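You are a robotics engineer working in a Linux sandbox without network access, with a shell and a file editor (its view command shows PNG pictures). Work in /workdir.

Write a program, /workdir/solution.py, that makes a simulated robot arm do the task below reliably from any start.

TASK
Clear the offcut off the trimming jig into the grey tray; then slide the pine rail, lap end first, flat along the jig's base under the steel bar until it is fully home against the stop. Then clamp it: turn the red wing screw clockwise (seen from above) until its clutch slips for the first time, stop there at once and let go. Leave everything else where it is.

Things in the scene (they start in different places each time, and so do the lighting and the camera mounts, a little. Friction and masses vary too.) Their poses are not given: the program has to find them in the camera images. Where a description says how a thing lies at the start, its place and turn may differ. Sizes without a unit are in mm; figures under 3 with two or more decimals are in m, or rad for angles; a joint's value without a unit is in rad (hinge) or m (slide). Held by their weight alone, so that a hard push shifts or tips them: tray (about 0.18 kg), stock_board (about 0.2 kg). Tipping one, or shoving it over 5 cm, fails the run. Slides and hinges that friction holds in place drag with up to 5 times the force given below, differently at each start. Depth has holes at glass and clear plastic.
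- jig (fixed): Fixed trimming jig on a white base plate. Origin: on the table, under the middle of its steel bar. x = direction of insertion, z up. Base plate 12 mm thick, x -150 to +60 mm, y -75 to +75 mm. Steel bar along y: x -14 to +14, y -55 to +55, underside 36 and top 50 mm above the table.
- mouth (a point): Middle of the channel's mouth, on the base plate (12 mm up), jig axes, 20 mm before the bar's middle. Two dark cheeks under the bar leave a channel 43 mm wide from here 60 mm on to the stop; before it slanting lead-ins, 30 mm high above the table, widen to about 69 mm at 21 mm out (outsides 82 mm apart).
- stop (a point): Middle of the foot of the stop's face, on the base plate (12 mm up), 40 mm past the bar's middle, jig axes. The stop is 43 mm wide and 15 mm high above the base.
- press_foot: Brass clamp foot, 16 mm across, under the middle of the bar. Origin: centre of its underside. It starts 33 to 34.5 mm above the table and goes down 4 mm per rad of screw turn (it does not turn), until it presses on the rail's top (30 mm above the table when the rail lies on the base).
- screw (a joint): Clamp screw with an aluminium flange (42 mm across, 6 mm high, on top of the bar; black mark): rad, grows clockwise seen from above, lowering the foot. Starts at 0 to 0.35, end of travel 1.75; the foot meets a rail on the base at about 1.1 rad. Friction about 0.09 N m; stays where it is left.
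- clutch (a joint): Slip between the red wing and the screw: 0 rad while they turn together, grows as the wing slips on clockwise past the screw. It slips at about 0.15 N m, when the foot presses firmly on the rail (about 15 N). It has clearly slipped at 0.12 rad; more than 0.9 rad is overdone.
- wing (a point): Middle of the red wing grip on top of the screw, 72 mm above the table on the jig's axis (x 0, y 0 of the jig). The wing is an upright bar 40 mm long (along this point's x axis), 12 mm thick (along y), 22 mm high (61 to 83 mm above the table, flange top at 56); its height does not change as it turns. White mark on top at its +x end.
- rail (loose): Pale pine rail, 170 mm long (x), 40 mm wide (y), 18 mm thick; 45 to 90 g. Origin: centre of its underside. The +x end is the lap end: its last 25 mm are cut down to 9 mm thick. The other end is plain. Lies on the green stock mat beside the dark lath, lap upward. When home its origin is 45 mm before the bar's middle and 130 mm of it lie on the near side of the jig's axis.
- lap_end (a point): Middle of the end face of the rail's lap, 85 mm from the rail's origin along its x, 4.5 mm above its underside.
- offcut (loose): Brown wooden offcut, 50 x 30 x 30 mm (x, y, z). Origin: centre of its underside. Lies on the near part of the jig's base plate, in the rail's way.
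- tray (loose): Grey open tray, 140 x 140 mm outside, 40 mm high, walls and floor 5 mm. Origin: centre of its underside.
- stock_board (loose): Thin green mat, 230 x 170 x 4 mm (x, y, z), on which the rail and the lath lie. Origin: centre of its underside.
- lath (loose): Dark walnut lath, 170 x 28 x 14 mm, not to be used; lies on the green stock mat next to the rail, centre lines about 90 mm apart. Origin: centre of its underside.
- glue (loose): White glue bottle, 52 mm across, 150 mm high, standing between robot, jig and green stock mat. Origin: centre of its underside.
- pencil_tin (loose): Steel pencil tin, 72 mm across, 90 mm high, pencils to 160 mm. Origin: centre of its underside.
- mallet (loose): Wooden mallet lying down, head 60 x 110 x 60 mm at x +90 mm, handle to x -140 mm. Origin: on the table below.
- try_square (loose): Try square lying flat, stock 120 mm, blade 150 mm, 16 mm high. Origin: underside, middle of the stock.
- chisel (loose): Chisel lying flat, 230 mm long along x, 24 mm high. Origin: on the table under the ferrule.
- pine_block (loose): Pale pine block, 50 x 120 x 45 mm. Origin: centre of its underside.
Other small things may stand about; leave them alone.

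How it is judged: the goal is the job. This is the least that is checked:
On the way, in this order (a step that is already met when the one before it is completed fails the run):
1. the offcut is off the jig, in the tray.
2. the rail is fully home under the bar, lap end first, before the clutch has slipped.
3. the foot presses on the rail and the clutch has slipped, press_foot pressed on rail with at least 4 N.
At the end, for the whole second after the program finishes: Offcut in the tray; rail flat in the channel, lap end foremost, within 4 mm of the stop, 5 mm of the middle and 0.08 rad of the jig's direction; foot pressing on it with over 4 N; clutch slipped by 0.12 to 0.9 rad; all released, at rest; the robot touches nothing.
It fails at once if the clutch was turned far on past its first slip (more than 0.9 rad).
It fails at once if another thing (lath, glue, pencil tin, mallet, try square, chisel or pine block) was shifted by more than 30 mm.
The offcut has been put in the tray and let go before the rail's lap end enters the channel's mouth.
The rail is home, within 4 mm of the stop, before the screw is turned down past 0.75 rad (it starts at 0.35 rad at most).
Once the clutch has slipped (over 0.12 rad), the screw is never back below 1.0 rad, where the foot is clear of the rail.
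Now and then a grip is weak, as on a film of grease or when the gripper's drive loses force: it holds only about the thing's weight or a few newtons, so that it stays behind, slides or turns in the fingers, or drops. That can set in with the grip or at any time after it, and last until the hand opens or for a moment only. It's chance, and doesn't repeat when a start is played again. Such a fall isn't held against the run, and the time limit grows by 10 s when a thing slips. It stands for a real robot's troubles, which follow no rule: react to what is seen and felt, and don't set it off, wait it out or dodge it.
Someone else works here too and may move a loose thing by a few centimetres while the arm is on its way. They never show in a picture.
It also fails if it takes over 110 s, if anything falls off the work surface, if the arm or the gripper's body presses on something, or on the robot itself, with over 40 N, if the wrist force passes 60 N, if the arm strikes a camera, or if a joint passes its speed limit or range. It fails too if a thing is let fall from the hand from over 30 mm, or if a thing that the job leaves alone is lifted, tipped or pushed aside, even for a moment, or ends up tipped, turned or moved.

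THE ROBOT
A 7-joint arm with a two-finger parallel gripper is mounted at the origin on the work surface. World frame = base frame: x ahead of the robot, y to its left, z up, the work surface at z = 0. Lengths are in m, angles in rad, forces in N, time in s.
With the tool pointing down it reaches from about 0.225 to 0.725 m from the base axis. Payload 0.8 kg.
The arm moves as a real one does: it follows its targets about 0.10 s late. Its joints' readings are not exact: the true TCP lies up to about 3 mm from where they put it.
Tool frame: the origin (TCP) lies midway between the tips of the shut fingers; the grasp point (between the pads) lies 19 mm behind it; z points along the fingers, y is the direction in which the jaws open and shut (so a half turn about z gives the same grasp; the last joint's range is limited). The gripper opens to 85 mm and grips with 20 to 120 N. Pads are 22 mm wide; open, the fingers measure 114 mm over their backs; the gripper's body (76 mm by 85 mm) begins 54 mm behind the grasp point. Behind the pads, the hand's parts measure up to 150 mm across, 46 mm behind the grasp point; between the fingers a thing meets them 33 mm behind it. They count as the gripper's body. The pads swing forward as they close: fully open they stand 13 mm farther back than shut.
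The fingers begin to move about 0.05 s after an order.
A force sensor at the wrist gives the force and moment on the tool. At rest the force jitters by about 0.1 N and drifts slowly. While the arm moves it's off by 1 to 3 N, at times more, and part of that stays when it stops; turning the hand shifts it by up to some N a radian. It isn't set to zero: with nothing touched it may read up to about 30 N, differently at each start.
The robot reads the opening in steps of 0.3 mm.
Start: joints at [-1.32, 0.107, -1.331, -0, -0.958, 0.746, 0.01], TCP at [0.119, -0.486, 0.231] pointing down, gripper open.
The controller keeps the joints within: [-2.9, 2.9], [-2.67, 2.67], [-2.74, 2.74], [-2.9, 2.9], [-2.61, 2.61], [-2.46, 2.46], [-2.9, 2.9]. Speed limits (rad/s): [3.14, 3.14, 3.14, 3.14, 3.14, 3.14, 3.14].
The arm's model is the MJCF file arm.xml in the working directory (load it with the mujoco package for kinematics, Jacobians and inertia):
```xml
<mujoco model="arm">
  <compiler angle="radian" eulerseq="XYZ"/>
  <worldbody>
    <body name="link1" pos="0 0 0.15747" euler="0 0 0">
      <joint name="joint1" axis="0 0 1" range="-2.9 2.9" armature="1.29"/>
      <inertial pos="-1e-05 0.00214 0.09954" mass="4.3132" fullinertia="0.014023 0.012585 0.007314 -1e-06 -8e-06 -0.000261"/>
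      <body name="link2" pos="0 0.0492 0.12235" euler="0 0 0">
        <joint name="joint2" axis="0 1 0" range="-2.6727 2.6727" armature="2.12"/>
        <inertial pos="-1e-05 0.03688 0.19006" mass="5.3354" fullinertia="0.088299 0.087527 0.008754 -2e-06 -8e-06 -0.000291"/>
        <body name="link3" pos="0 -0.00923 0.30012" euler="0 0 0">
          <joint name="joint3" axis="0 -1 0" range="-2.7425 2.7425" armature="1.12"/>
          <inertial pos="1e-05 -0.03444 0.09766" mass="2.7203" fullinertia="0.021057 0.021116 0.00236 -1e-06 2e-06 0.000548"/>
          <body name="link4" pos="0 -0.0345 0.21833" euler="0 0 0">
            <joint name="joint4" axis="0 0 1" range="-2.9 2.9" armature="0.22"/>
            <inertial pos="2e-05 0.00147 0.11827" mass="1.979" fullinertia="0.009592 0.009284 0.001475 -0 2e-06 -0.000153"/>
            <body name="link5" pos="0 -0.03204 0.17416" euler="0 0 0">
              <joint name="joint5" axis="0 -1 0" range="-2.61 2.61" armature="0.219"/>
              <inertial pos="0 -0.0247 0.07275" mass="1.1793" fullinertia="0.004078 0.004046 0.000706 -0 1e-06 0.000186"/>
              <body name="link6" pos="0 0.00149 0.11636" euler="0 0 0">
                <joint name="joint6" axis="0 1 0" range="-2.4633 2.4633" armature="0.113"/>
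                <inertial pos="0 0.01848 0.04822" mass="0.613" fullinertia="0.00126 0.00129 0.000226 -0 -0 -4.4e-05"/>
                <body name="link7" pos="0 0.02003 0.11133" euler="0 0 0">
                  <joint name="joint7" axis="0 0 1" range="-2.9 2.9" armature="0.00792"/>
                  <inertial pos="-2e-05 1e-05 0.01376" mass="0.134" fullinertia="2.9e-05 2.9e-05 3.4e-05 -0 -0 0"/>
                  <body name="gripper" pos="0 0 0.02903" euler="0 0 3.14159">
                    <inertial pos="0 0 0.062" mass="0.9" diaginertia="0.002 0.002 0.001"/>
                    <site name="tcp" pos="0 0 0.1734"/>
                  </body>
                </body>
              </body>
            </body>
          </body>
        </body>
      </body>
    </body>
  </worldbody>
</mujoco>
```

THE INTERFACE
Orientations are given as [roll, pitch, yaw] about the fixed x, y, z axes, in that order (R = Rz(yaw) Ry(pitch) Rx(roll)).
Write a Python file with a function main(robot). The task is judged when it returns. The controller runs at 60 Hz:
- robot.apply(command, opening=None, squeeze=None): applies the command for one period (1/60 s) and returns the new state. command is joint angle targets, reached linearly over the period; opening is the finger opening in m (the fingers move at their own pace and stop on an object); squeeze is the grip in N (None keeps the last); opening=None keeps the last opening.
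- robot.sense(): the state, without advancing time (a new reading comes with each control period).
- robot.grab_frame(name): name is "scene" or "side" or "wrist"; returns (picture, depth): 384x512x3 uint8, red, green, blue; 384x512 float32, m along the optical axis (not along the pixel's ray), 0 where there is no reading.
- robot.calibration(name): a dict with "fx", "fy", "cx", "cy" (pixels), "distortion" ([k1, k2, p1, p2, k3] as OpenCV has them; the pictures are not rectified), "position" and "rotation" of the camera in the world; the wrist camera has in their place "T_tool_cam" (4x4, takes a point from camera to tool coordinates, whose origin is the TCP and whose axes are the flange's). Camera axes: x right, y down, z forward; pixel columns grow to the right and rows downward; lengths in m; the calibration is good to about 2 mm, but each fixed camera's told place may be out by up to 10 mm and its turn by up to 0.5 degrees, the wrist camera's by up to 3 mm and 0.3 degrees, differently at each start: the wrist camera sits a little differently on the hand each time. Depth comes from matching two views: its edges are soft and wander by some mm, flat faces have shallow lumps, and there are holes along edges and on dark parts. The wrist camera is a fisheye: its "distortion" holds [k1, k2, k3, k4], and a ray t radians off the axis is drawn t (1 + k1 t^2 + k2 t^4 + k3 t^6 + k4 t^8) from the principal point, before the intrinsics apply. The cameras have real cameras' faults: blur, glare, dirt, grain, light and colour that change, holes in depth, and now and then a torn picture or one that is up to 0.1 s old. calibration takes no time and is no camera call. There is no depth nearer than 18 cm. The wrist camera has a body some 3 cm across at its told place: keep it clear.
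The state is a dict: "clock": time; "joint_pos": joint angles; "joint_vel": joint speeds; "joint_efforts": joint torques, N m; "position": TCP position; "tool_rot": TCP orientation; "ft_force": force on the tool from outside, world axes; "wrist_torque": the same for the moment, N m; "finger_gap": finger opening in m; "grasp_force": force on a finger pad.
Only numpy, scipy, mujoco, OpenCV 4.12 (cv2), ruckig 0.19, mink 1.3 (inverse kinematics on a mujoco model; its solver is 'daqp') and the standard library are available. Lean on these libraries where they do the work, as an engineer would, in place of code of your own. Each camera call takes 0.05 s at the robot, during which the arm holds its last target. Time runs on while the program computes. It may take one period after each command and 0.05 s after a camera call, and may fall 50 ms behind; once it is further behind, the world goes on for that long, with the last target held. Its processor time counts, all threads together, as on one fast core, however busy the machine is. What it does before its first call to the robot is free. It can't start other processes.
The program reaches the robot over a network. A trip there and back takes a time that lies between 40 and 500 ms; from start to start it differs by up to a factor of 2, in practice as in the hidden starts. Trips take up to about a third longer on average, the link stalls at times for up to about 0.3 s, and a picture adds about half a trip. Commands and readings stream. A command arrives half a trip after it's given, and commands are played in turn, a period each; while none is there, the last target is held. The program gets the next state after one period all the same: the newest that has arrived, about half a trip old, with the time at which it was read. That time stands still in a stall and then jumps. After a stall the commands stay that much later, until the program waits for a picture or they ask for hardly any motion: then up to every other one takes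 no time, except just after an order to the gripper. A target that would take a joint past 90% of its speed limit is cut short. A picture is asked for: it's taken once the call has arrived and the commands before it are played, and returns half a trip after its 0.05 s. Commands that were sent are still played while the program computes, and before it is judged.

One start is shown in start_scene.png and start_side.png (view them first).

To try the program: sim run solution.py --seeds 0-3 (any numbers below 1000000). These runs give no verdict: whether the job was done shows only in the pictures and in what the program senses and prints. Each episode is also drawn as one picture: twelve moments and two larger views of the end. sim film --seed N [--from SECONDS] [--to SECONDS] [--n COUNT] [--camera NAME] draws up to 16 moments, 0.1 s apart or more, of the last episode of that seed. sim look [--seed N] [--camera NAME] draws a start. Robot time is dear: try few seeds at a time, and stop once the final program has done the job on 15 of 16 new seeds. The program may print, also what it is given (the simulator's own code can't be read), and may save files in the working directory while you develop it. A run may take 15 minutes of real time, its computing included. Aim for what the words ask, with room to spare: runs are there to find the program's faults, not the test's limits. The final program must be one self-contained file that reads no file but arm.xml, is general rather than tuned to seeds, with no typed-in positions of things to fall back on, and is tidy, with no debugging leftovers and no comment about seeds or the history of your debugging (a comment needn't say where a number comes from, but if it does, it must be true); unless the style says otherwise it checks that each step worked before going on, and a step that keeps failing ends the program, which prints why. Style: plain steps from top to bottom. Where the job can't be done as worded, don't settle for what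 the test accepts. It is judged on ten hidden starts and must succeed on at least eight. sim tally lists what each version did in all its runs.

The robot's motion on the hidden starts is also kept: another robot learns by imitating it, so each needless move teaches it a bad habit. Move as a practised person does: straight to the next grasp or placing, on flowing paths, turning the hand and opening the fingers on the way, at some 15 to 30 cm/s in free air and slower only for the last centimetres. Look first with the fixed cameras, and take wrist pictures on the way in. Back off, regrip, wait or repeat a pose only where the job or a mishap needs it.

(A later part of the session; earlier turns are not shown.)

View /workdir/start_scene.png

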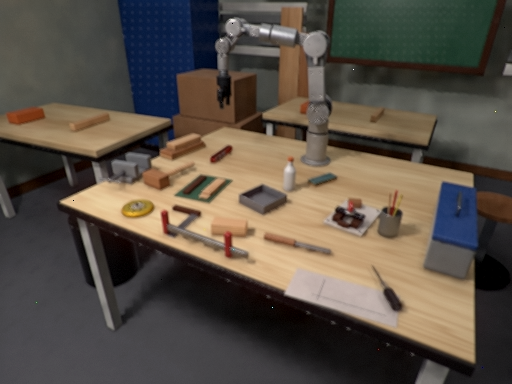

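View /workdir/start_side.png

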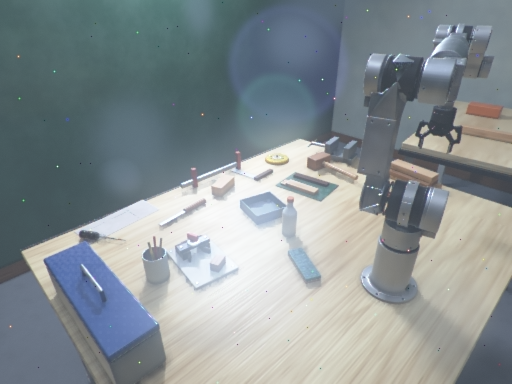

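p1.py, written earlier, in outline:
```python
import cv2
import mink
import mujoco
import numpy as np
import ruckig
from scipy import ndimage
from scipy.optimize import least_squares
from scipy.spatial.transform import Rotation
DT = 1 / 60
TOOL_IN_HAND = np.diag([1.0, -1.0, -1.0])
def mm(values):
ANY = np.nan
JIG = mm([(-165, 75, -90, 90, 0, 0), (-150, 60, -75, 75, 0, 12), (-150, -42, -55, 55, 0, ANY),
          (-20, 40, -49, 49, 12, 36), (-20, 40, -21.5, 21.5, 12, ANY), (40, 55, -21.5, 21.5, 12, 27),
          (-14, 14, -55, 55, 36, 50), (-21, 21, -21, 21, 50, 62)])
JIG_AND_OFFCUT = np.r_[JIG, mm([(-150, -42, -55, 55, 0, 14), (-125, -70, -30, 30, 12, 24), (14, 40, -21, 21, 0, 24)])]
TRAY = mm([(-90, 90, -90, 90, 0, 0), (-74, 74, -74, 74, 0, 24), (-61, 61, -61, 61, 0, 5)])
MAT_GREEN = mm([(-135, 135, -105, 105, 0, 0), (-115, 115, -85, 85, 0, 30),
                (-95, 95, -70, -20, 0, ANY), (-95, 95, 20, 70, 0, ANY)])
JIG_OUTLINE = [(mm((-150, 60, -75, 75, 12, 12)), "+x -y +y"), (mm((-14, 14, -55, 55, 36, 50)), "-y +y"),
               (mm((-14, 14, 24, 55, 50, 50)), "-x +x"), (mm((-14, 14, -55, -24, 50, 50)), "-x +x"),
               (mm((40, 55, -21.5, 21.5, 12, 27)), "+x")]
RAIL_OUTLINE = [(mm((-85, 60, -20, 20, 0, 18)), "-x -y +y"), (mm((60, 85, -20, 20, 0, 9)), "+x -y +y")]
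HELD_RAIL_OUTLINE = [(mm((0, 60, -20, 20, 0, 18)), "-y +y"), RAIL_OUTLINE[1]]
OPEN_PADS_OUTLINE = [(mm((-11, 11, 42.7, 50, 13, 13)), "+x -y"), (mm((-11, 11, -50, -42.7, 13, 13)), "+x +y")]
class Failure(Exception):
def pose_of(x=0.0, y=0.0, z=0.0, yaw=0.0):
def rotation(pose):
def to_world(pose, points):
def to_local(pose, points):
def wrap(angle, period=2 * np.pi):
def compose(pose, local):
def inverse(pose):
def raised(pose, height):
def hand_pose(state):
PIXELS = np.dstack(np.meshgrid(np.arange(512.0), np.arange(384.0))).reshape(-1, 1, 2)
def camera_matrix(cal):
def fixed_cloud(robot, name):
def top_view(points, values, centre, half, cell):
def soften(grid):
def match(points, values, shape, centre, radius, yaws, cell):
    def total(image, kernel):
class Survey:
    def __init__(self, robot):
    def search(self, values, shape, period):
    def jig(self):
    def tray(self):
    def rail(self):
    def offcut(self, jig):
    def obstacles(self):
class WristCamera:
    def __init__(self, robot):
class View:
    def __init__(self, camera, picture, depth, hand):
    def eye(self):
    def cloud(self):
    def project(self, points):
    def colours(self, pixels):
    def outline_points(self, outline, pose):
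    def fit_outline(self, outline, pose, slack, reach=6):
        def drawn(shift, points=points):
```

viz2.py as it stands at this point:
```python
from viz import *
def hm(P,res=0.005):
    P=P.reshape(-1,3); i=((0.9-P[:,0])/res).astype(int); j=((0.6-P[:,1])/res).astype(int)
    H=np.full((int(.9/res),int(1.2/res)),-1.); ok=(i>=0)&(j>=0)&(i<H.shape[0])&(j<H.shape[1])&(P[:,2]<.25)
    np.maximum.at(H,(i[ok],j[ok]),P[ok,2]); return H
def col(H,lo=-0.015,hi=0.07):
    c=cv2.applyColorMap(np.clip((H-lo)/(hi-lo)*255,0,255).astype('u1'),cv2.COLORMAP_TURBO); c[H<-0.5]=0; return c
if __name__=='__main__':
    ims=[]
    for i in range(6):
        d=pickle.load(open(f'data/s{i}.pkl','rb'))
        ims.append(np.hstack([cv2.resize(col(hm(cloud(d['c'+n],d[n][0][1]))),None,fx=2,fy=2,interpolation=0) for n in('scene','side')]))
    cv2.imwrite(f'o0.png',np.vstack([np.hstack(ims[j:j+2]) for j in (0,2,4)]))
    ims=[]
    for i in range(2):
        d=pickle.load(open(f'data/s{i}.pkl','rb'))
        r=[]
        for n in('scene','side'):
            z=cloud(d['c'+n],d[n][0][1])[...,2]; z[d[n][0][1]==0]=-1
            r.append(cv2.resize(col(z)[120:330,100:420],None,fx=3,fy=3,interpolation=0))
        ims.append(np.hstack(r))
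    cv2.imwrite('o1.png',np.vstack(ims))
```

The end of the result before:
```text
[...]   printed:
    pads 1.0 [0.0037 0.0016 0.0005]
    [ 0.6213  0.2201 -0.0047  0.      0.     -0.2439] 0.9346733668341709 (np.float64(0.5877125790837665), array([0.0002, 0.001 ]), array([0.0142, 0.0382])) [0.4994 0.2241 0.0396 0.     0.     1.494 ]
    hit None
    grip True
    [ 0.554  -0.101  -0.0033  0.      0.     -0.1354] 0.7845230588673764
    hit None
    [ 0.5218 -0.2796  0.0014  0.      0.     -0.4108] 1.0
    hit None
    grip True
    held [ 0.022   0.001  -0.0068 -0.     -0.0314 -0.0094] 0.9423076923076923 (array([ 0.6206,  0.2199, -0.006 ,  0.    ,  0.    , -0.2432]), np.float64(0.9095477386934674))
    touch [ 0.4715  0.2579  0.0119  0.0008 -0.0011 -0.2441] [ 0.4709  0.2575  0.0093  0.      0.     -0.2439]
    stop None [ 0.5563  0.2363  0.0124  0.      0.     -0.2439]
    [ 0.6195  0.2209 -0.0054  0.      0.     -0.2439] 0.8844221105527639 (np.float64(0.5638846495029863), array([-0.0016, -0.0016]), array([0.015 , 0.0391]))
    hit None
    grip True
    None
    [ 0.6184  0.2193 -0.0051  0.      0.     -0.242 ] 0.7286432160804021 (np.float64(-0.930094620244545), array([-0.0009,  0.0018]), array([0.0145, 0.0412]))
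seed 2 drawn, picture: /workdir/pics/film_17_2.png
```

```bash
cd /workdir; cat > pl.py <<'E'
import pickle,sys,numpy as np,cv2,mujoco
from scipy.spatial.transform import Rotation as Rot
m=mujoco.MjModel.from_xml_path('arm.xml'); dd=mujoco.MjData(m)
def load(seed):
    L=pickle.load(open(f'data/L{seed}.pkl','rb')); S=[s[3] for s in L['steps']]; g=lambda k:np.array([s[k] for s in S])
    C=[];Y=[]
    for s in L['steps']:
        dd.qpos[:]=s[0]; mujoco.mj_kinematics(m,dd); C.append(dd.site_xpos[0].copy()); Y.append(np.arctan2(dd.site_xmat[0][3],dd.site_xmat[0][0]))
    return L,g,np.array(C),np.array(Y)
def plot(t,series,name,W=1800,h=190):
    im=np.full((h*len(series),W,3),255,'u1'); cols=[(0,0,220),(0,150,0),(220,0,0),(0,0,0)]
    X=(60+(t-t[0])/(t[-1]-t[0])*(W-70))
    for k,(lab,y) in enumerate(series):
        y=y.reshape(len(t),-1); lo,hi=y.min(),y.max()+1e-9
        for tt in np.arange(np.ceil(t[0]),t[-1]):
            x=int(np.interp(tt,t,X)); cv2.line(im,(x,k*h),(x,k*h+h),(225,225,225)); cv2.putText(im,'%d'%tt,(x,k*h+h-2),0,.4,(0,0,0))
        for v in np.linspace(lo,hi,5):
            yy=int(k*h+h-15-(v-lo)/(hi-lo)*(h-25)); cv2.line(im,(60,yy),(W,yy),(225,225,225)); cv2.putText(im,'%.3g'%v,(2,yy+4),0,.4,(0,0,0))
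        for c in range(y.shape[1]): cv2.polylines(im,[np.c_[X,k*h+h-15-(y[:,c]-lo)/(hi-lo)*(h-25)].astype('i4')],False,cols[c],1,cv2.LINE_AA)
        cv2.putText(im,lab,(70,k*h+20),0,.6,(0,0,0))
    cv2.imwrite(name,im)
def frames(L,name,k=1.2):
    F=[cv2.putText(cv2.resize(f[1][0][:320,40:470,::-1],None,fx=k,fy=k),'%.1f'%f[2]['clock'],(5,20),0,.7,(255,0,255),2) for f in L['frames'] if f[0]=='wrist']
    F+= [F[0]*0]*(-len(F)%3); cv2.imwrite(name,np.vstack([np.hstack(F[i:i+3]) for i in range(0,len(F),3)]))
if __name__=='__main__':
    L,g,C,Y=load(sys.argv[1]); t=g('clock'); a,b=(float(x) for x in sys.argv[2:4]) if len(sys.argv)>3 else (0,200); k=(t>a)&(t<b)
    yaw=g('tool_rot')[:,2]; F=g('ft_force'); F=F-F[k][:10].mean(0); T=g('wrist_torque'); T=T-T[k][:10].mean(0)
    Fh=Rot.from_euler('z',-yaw[:,None]).apply(F)
    plot(t[k],[('z mm meas, cmd',1e3*np.c_[g('position')[:,2],C[:,2]][k]),('speed',np.linalg.norm(np.gradient(C,axis=0),axis=1)[k]*60),('F hand',Fh[k]),('Tz',T[k,2]),('yaw',np.c_[yaw,Y][k]),('gap',1e3*g('finger_gap')[k]),('grip',g('grasp_force')[k])],'pl%s.png'%sys.argv[1])
    frames(L,'fr%s.png'%sys.argv[1])
E
python pl.py 0 14 40; python pl.py 2 14 40
```

View /workdir/pl0.png

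View /workdir/pl2.png

View /workdir/fr0.png

View /workdir/fr2.png

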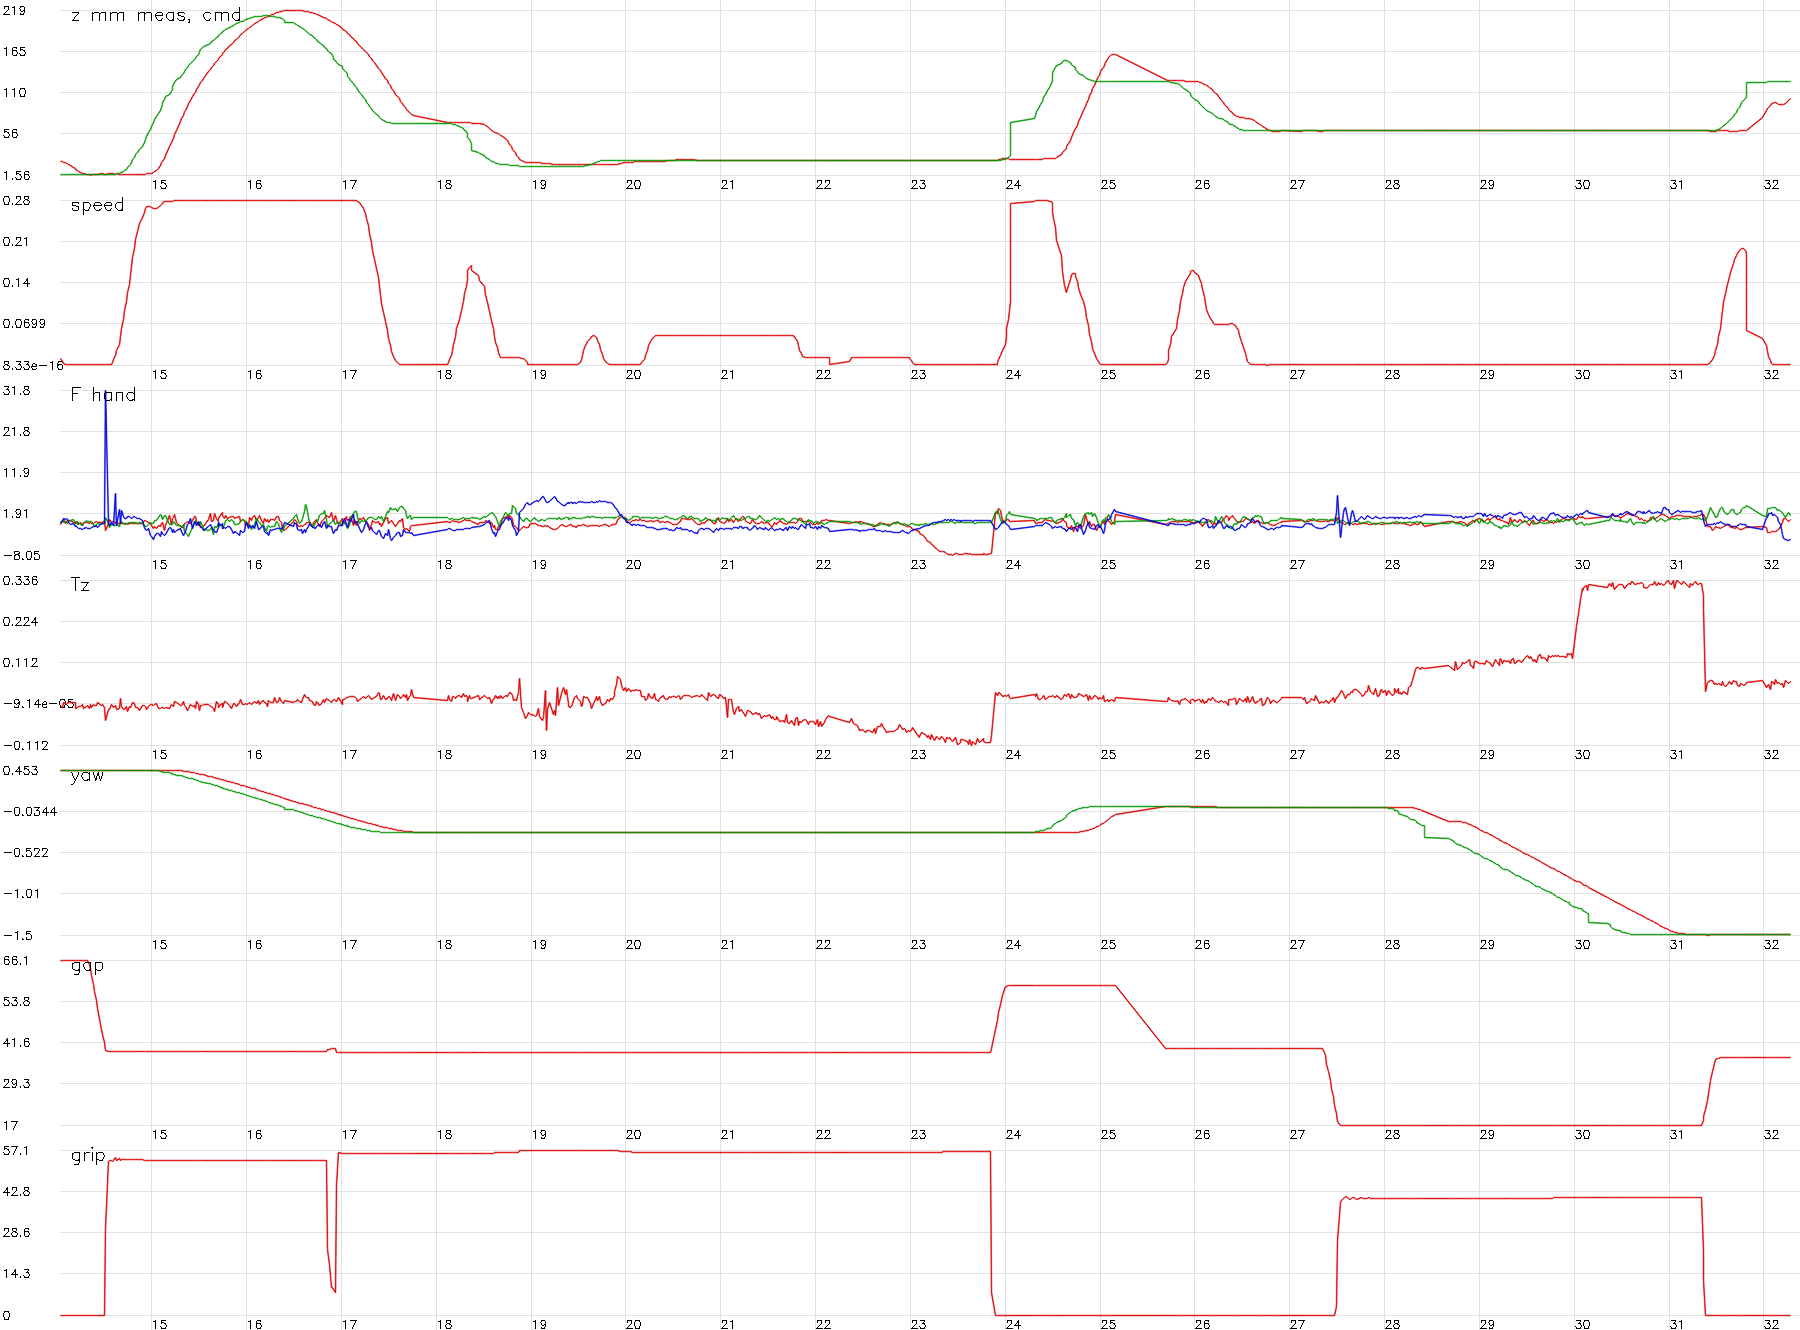

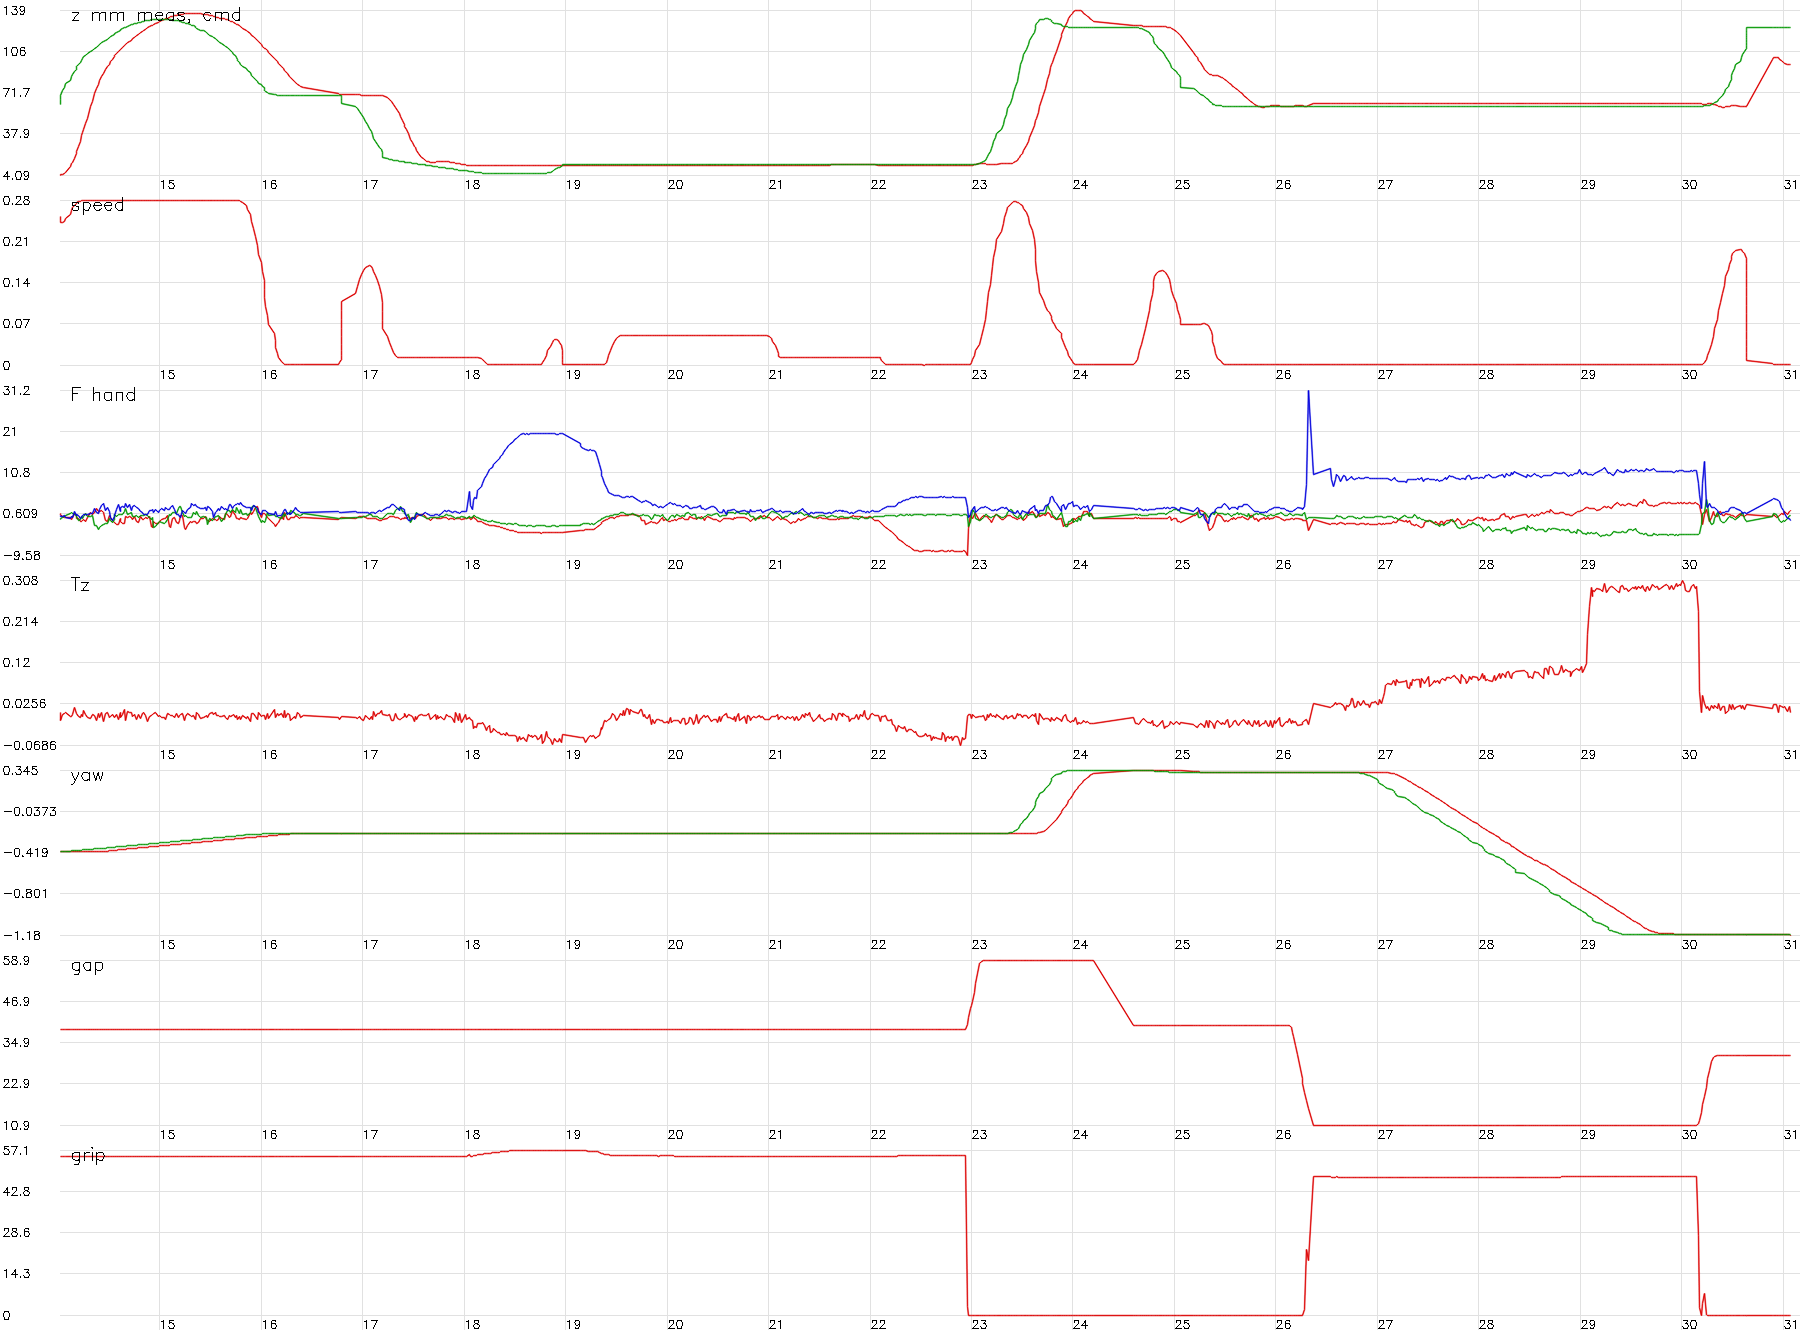

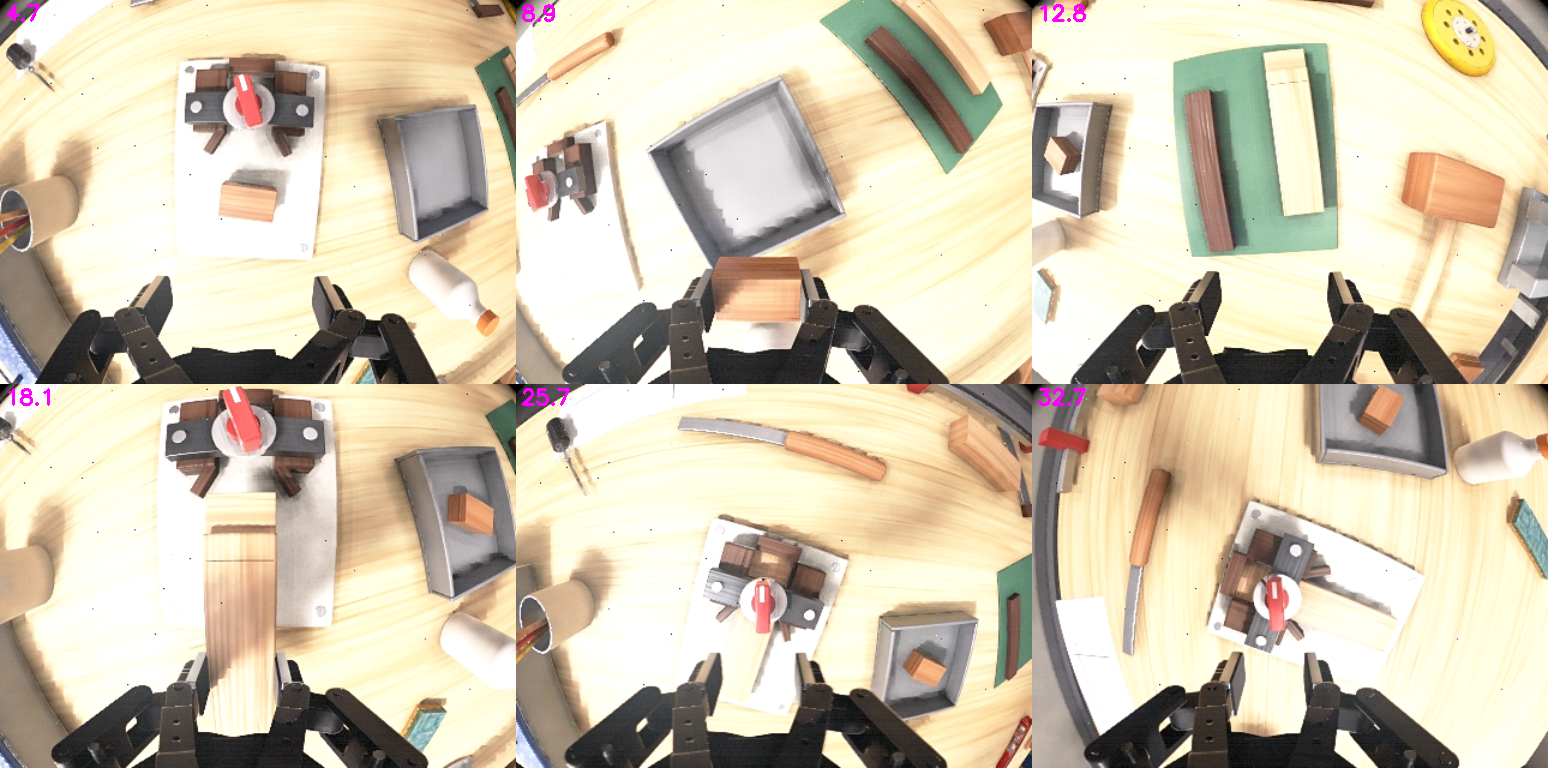

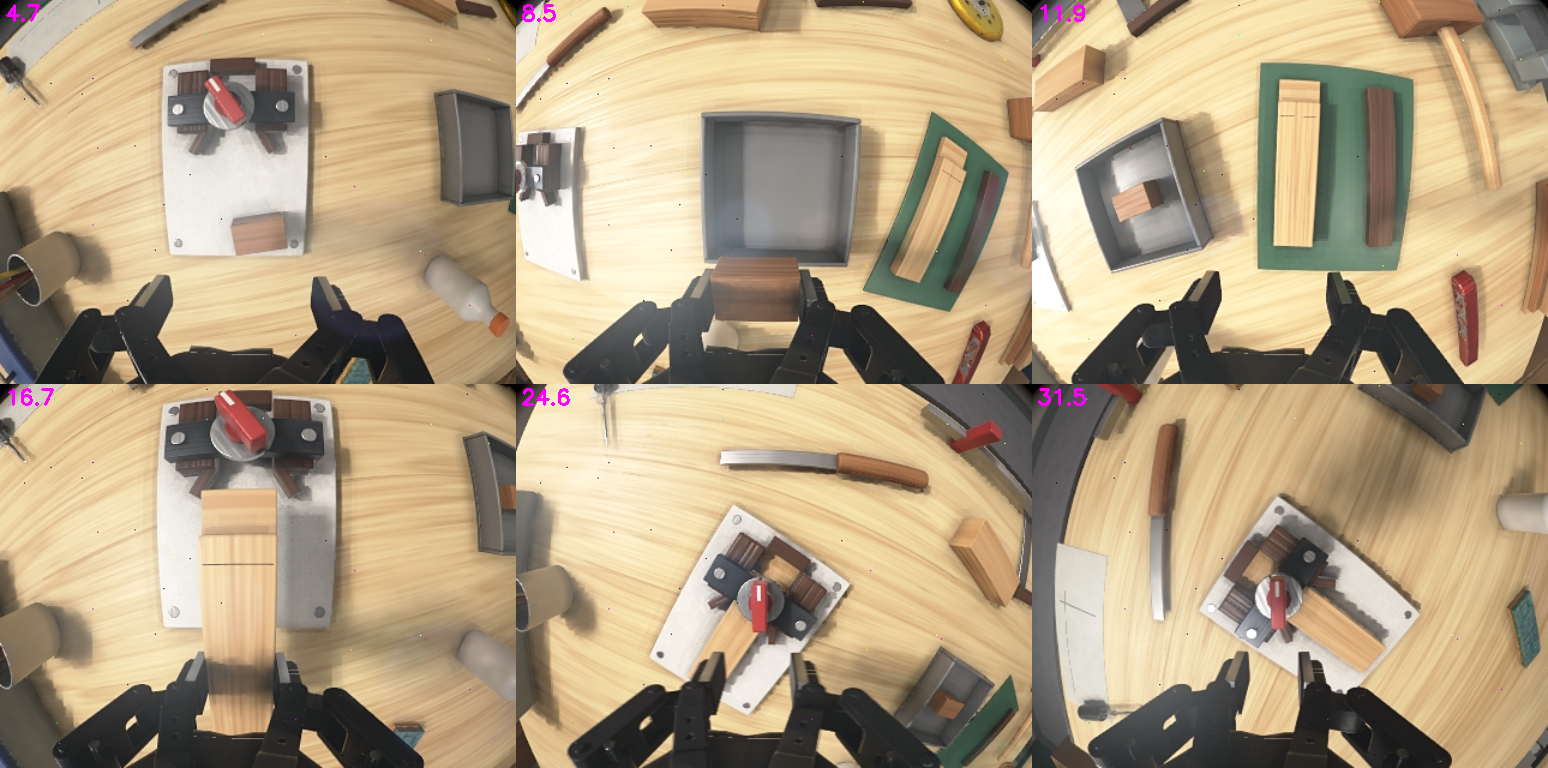

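```bash
cd /workdir; cat > t3.py <<'E'
from p1 import *
import pickle
from viz2 import col
np.set_printoptions(precision=4,suppress=True,linewidth=200)
class Fake:
    def __init__(s,L): s.L=L
    def grab_frame(s,n): return [f[1] for f in s.L['frames'] if f[0]==n][0]
    def calibration(s,n): return s.L['cal'][n]
def views(seed):
    L=pickle.load(open(f'data/L{seed}.pkl','rb')); cam=WristCamera(Fake(L))
    return L,[View(cam,*f[1],hand_pose(f[2])) for f in L['frames'] if f[0]=='wrist']
if __name__=='__main__':
  ims=[]
  for seed in (0,2):
    L,V=views(seed); S=Survey(Fake(L)); calibrate_on_pads(V[0]); j,_=find_jig(V[0],S.jig()[0]); j[2]=0
    for k,v in enumerate(V):
        P,f=v.cloud(); r=np.linalg.norm(P[:,:2]-v.eye()[:2],axis=1); lo=abs(P[:,2]+.002)<.005
        Q=to_local(j,P); med=lambda m: np.median(Q[m,2])*1e3 if m.sum()>20 else np.nan
        print(seed,k,'%.1f'%(f*1e3),[round(med(lo&(r>a)&(r<a+.05)),1) for a in (0,.05,.1,.15,.2,.3)],'plate',med((abs(Q[:,0]+.09)<.05)&(abs(abs(Q[:,1])-.055)<.015))-12,'bar',med((abs(Q[:,0])<.01)&(abs(abs(Q[:,1])-.04)<.01))-50)
    for k in (4,5):
        Q=to_local(j,V[k].cloud()[0]); m=abs(Q[:,1])<.014
        print([round(1e3*np.median(Q[m&(abs(Q[:,0]-x)<.001),2]),1) for x in np.arange(.024,.05,.002)])
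        ims.append(cv2.resize(col(np.nan_to_num(top_view(Q,Q[:,2],np.zeros(3),45,.0015),nan=-1),0,.085)[::-1,::-1],(450,450),interpolation=0))
    O=S.obstacles(); g=np.full((90,130),-1.); g[np.clip(89-(O[:,0]*100).round().astype(int),0,89),np.clip(65-(O[:,1]*100).round().astype(int),0,129)]=O[:,2]; ims.append(cv2.resize(col(g,0,.17),(650,450),interpolation=0))
  cv2.imwrite('o0.png',np.vstack([np.hstack(ims[:3]),np.hstack(ims[3:])]))
E
python t3.py 2>&1 | sed 's/np.float64//g'
```

View /workdir/o0.png

```text
0 0 -3.1 [nan, (-2.7), (-2.5), (-2.4), (-2.0), (-2.4)] plate -2.446005268941775 bar -2.2575307696484757
0 1 -4.6 [(0.6), (-0.5), (-4.5), (-4.0), (-3.8), (-4.6)] plate -2.988096026297532 bar -3.3154259255205005
0 2 -3.9 [(0.6), (0.2), (-2.9), (-3.4), (-3.1), (-4.1)] plate -0.5791235213961521 bar -32.19752878938109
0 3 -3.9 [nan, (-3.8), (-3.6), (-3.2), (-2.7), (-2.3)] plate -3.6935725270663298 bar nan
0 4 -5.0 [(-4.6), (-4.7), (-4.6), (-4.7), (-4.5), (-4.2)] plate -3.71576529225719 bar -4.0391682413680385
0 5 -4.4 [(-4.2), (-4.3), (-4.2), (-4.0), (-4.1), (-4.1)] plate -4.174847279379268 bar -4.0806430514126575
[(16.4), (16.6), (16.2), (16.6), (16.6), (16.5), (16.7), (19.4), (22.4), (22.7), (22.5), (22.7), (22.5)]
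[(16.7), (17.1), (17.0), (16.9), (16.8), (16.8), (16.7), (19.8), (22.7), (23.0), (23.0), (22.9), (23.1)]
2 0 -2.6 [nan, (-2.2), (-2.4), (-2.4), (-2.4), (-2.4)] plate -2.366502276988344 bar -2.177793124706305
2 1 -3.3 [(1.7), (0.4), (-3.3), (-3.2), (-3.2), (-2.9)] plate -3.490514232182152 bar -4.035208323567915
2 2 -2.6 [(1.0), (0.4), (-1.8), (-2.3), (-2.3), (-2.4)] plate -3.0583278995122516 bar -3.579863061056635
2 3 -3.5 [nan, (-3.3), (-3.5), (-3.4), (-3.4), (-3.2)] plate -3.4443993907838326 bar nan
2 4 -4.3 [(-4.0), (-4.1), (-4.1), (-4.1), (-4.1), (-4.2)] plate -3.812296841980551 bar -3.676577365568157
2 5 -2.8 [(-2.6), (-2.8), (-2.8), (-2.7), (-2.7), (-2.0)] plate -2.278410137696733 bar -2.522454071940828
[(17.1), (16.7), (16.7), (17.1), (17.0), (16.7), (17.1), (18.1), (22.1), (22.9), (23.0), (22.8), (23.1)]
[(18.3), (18.4), (18.3), (18.1), (18.0), (18.5), (18.2), (22.3), (24.0), (23.9), (23.8), (23.7), (23.7)]
```

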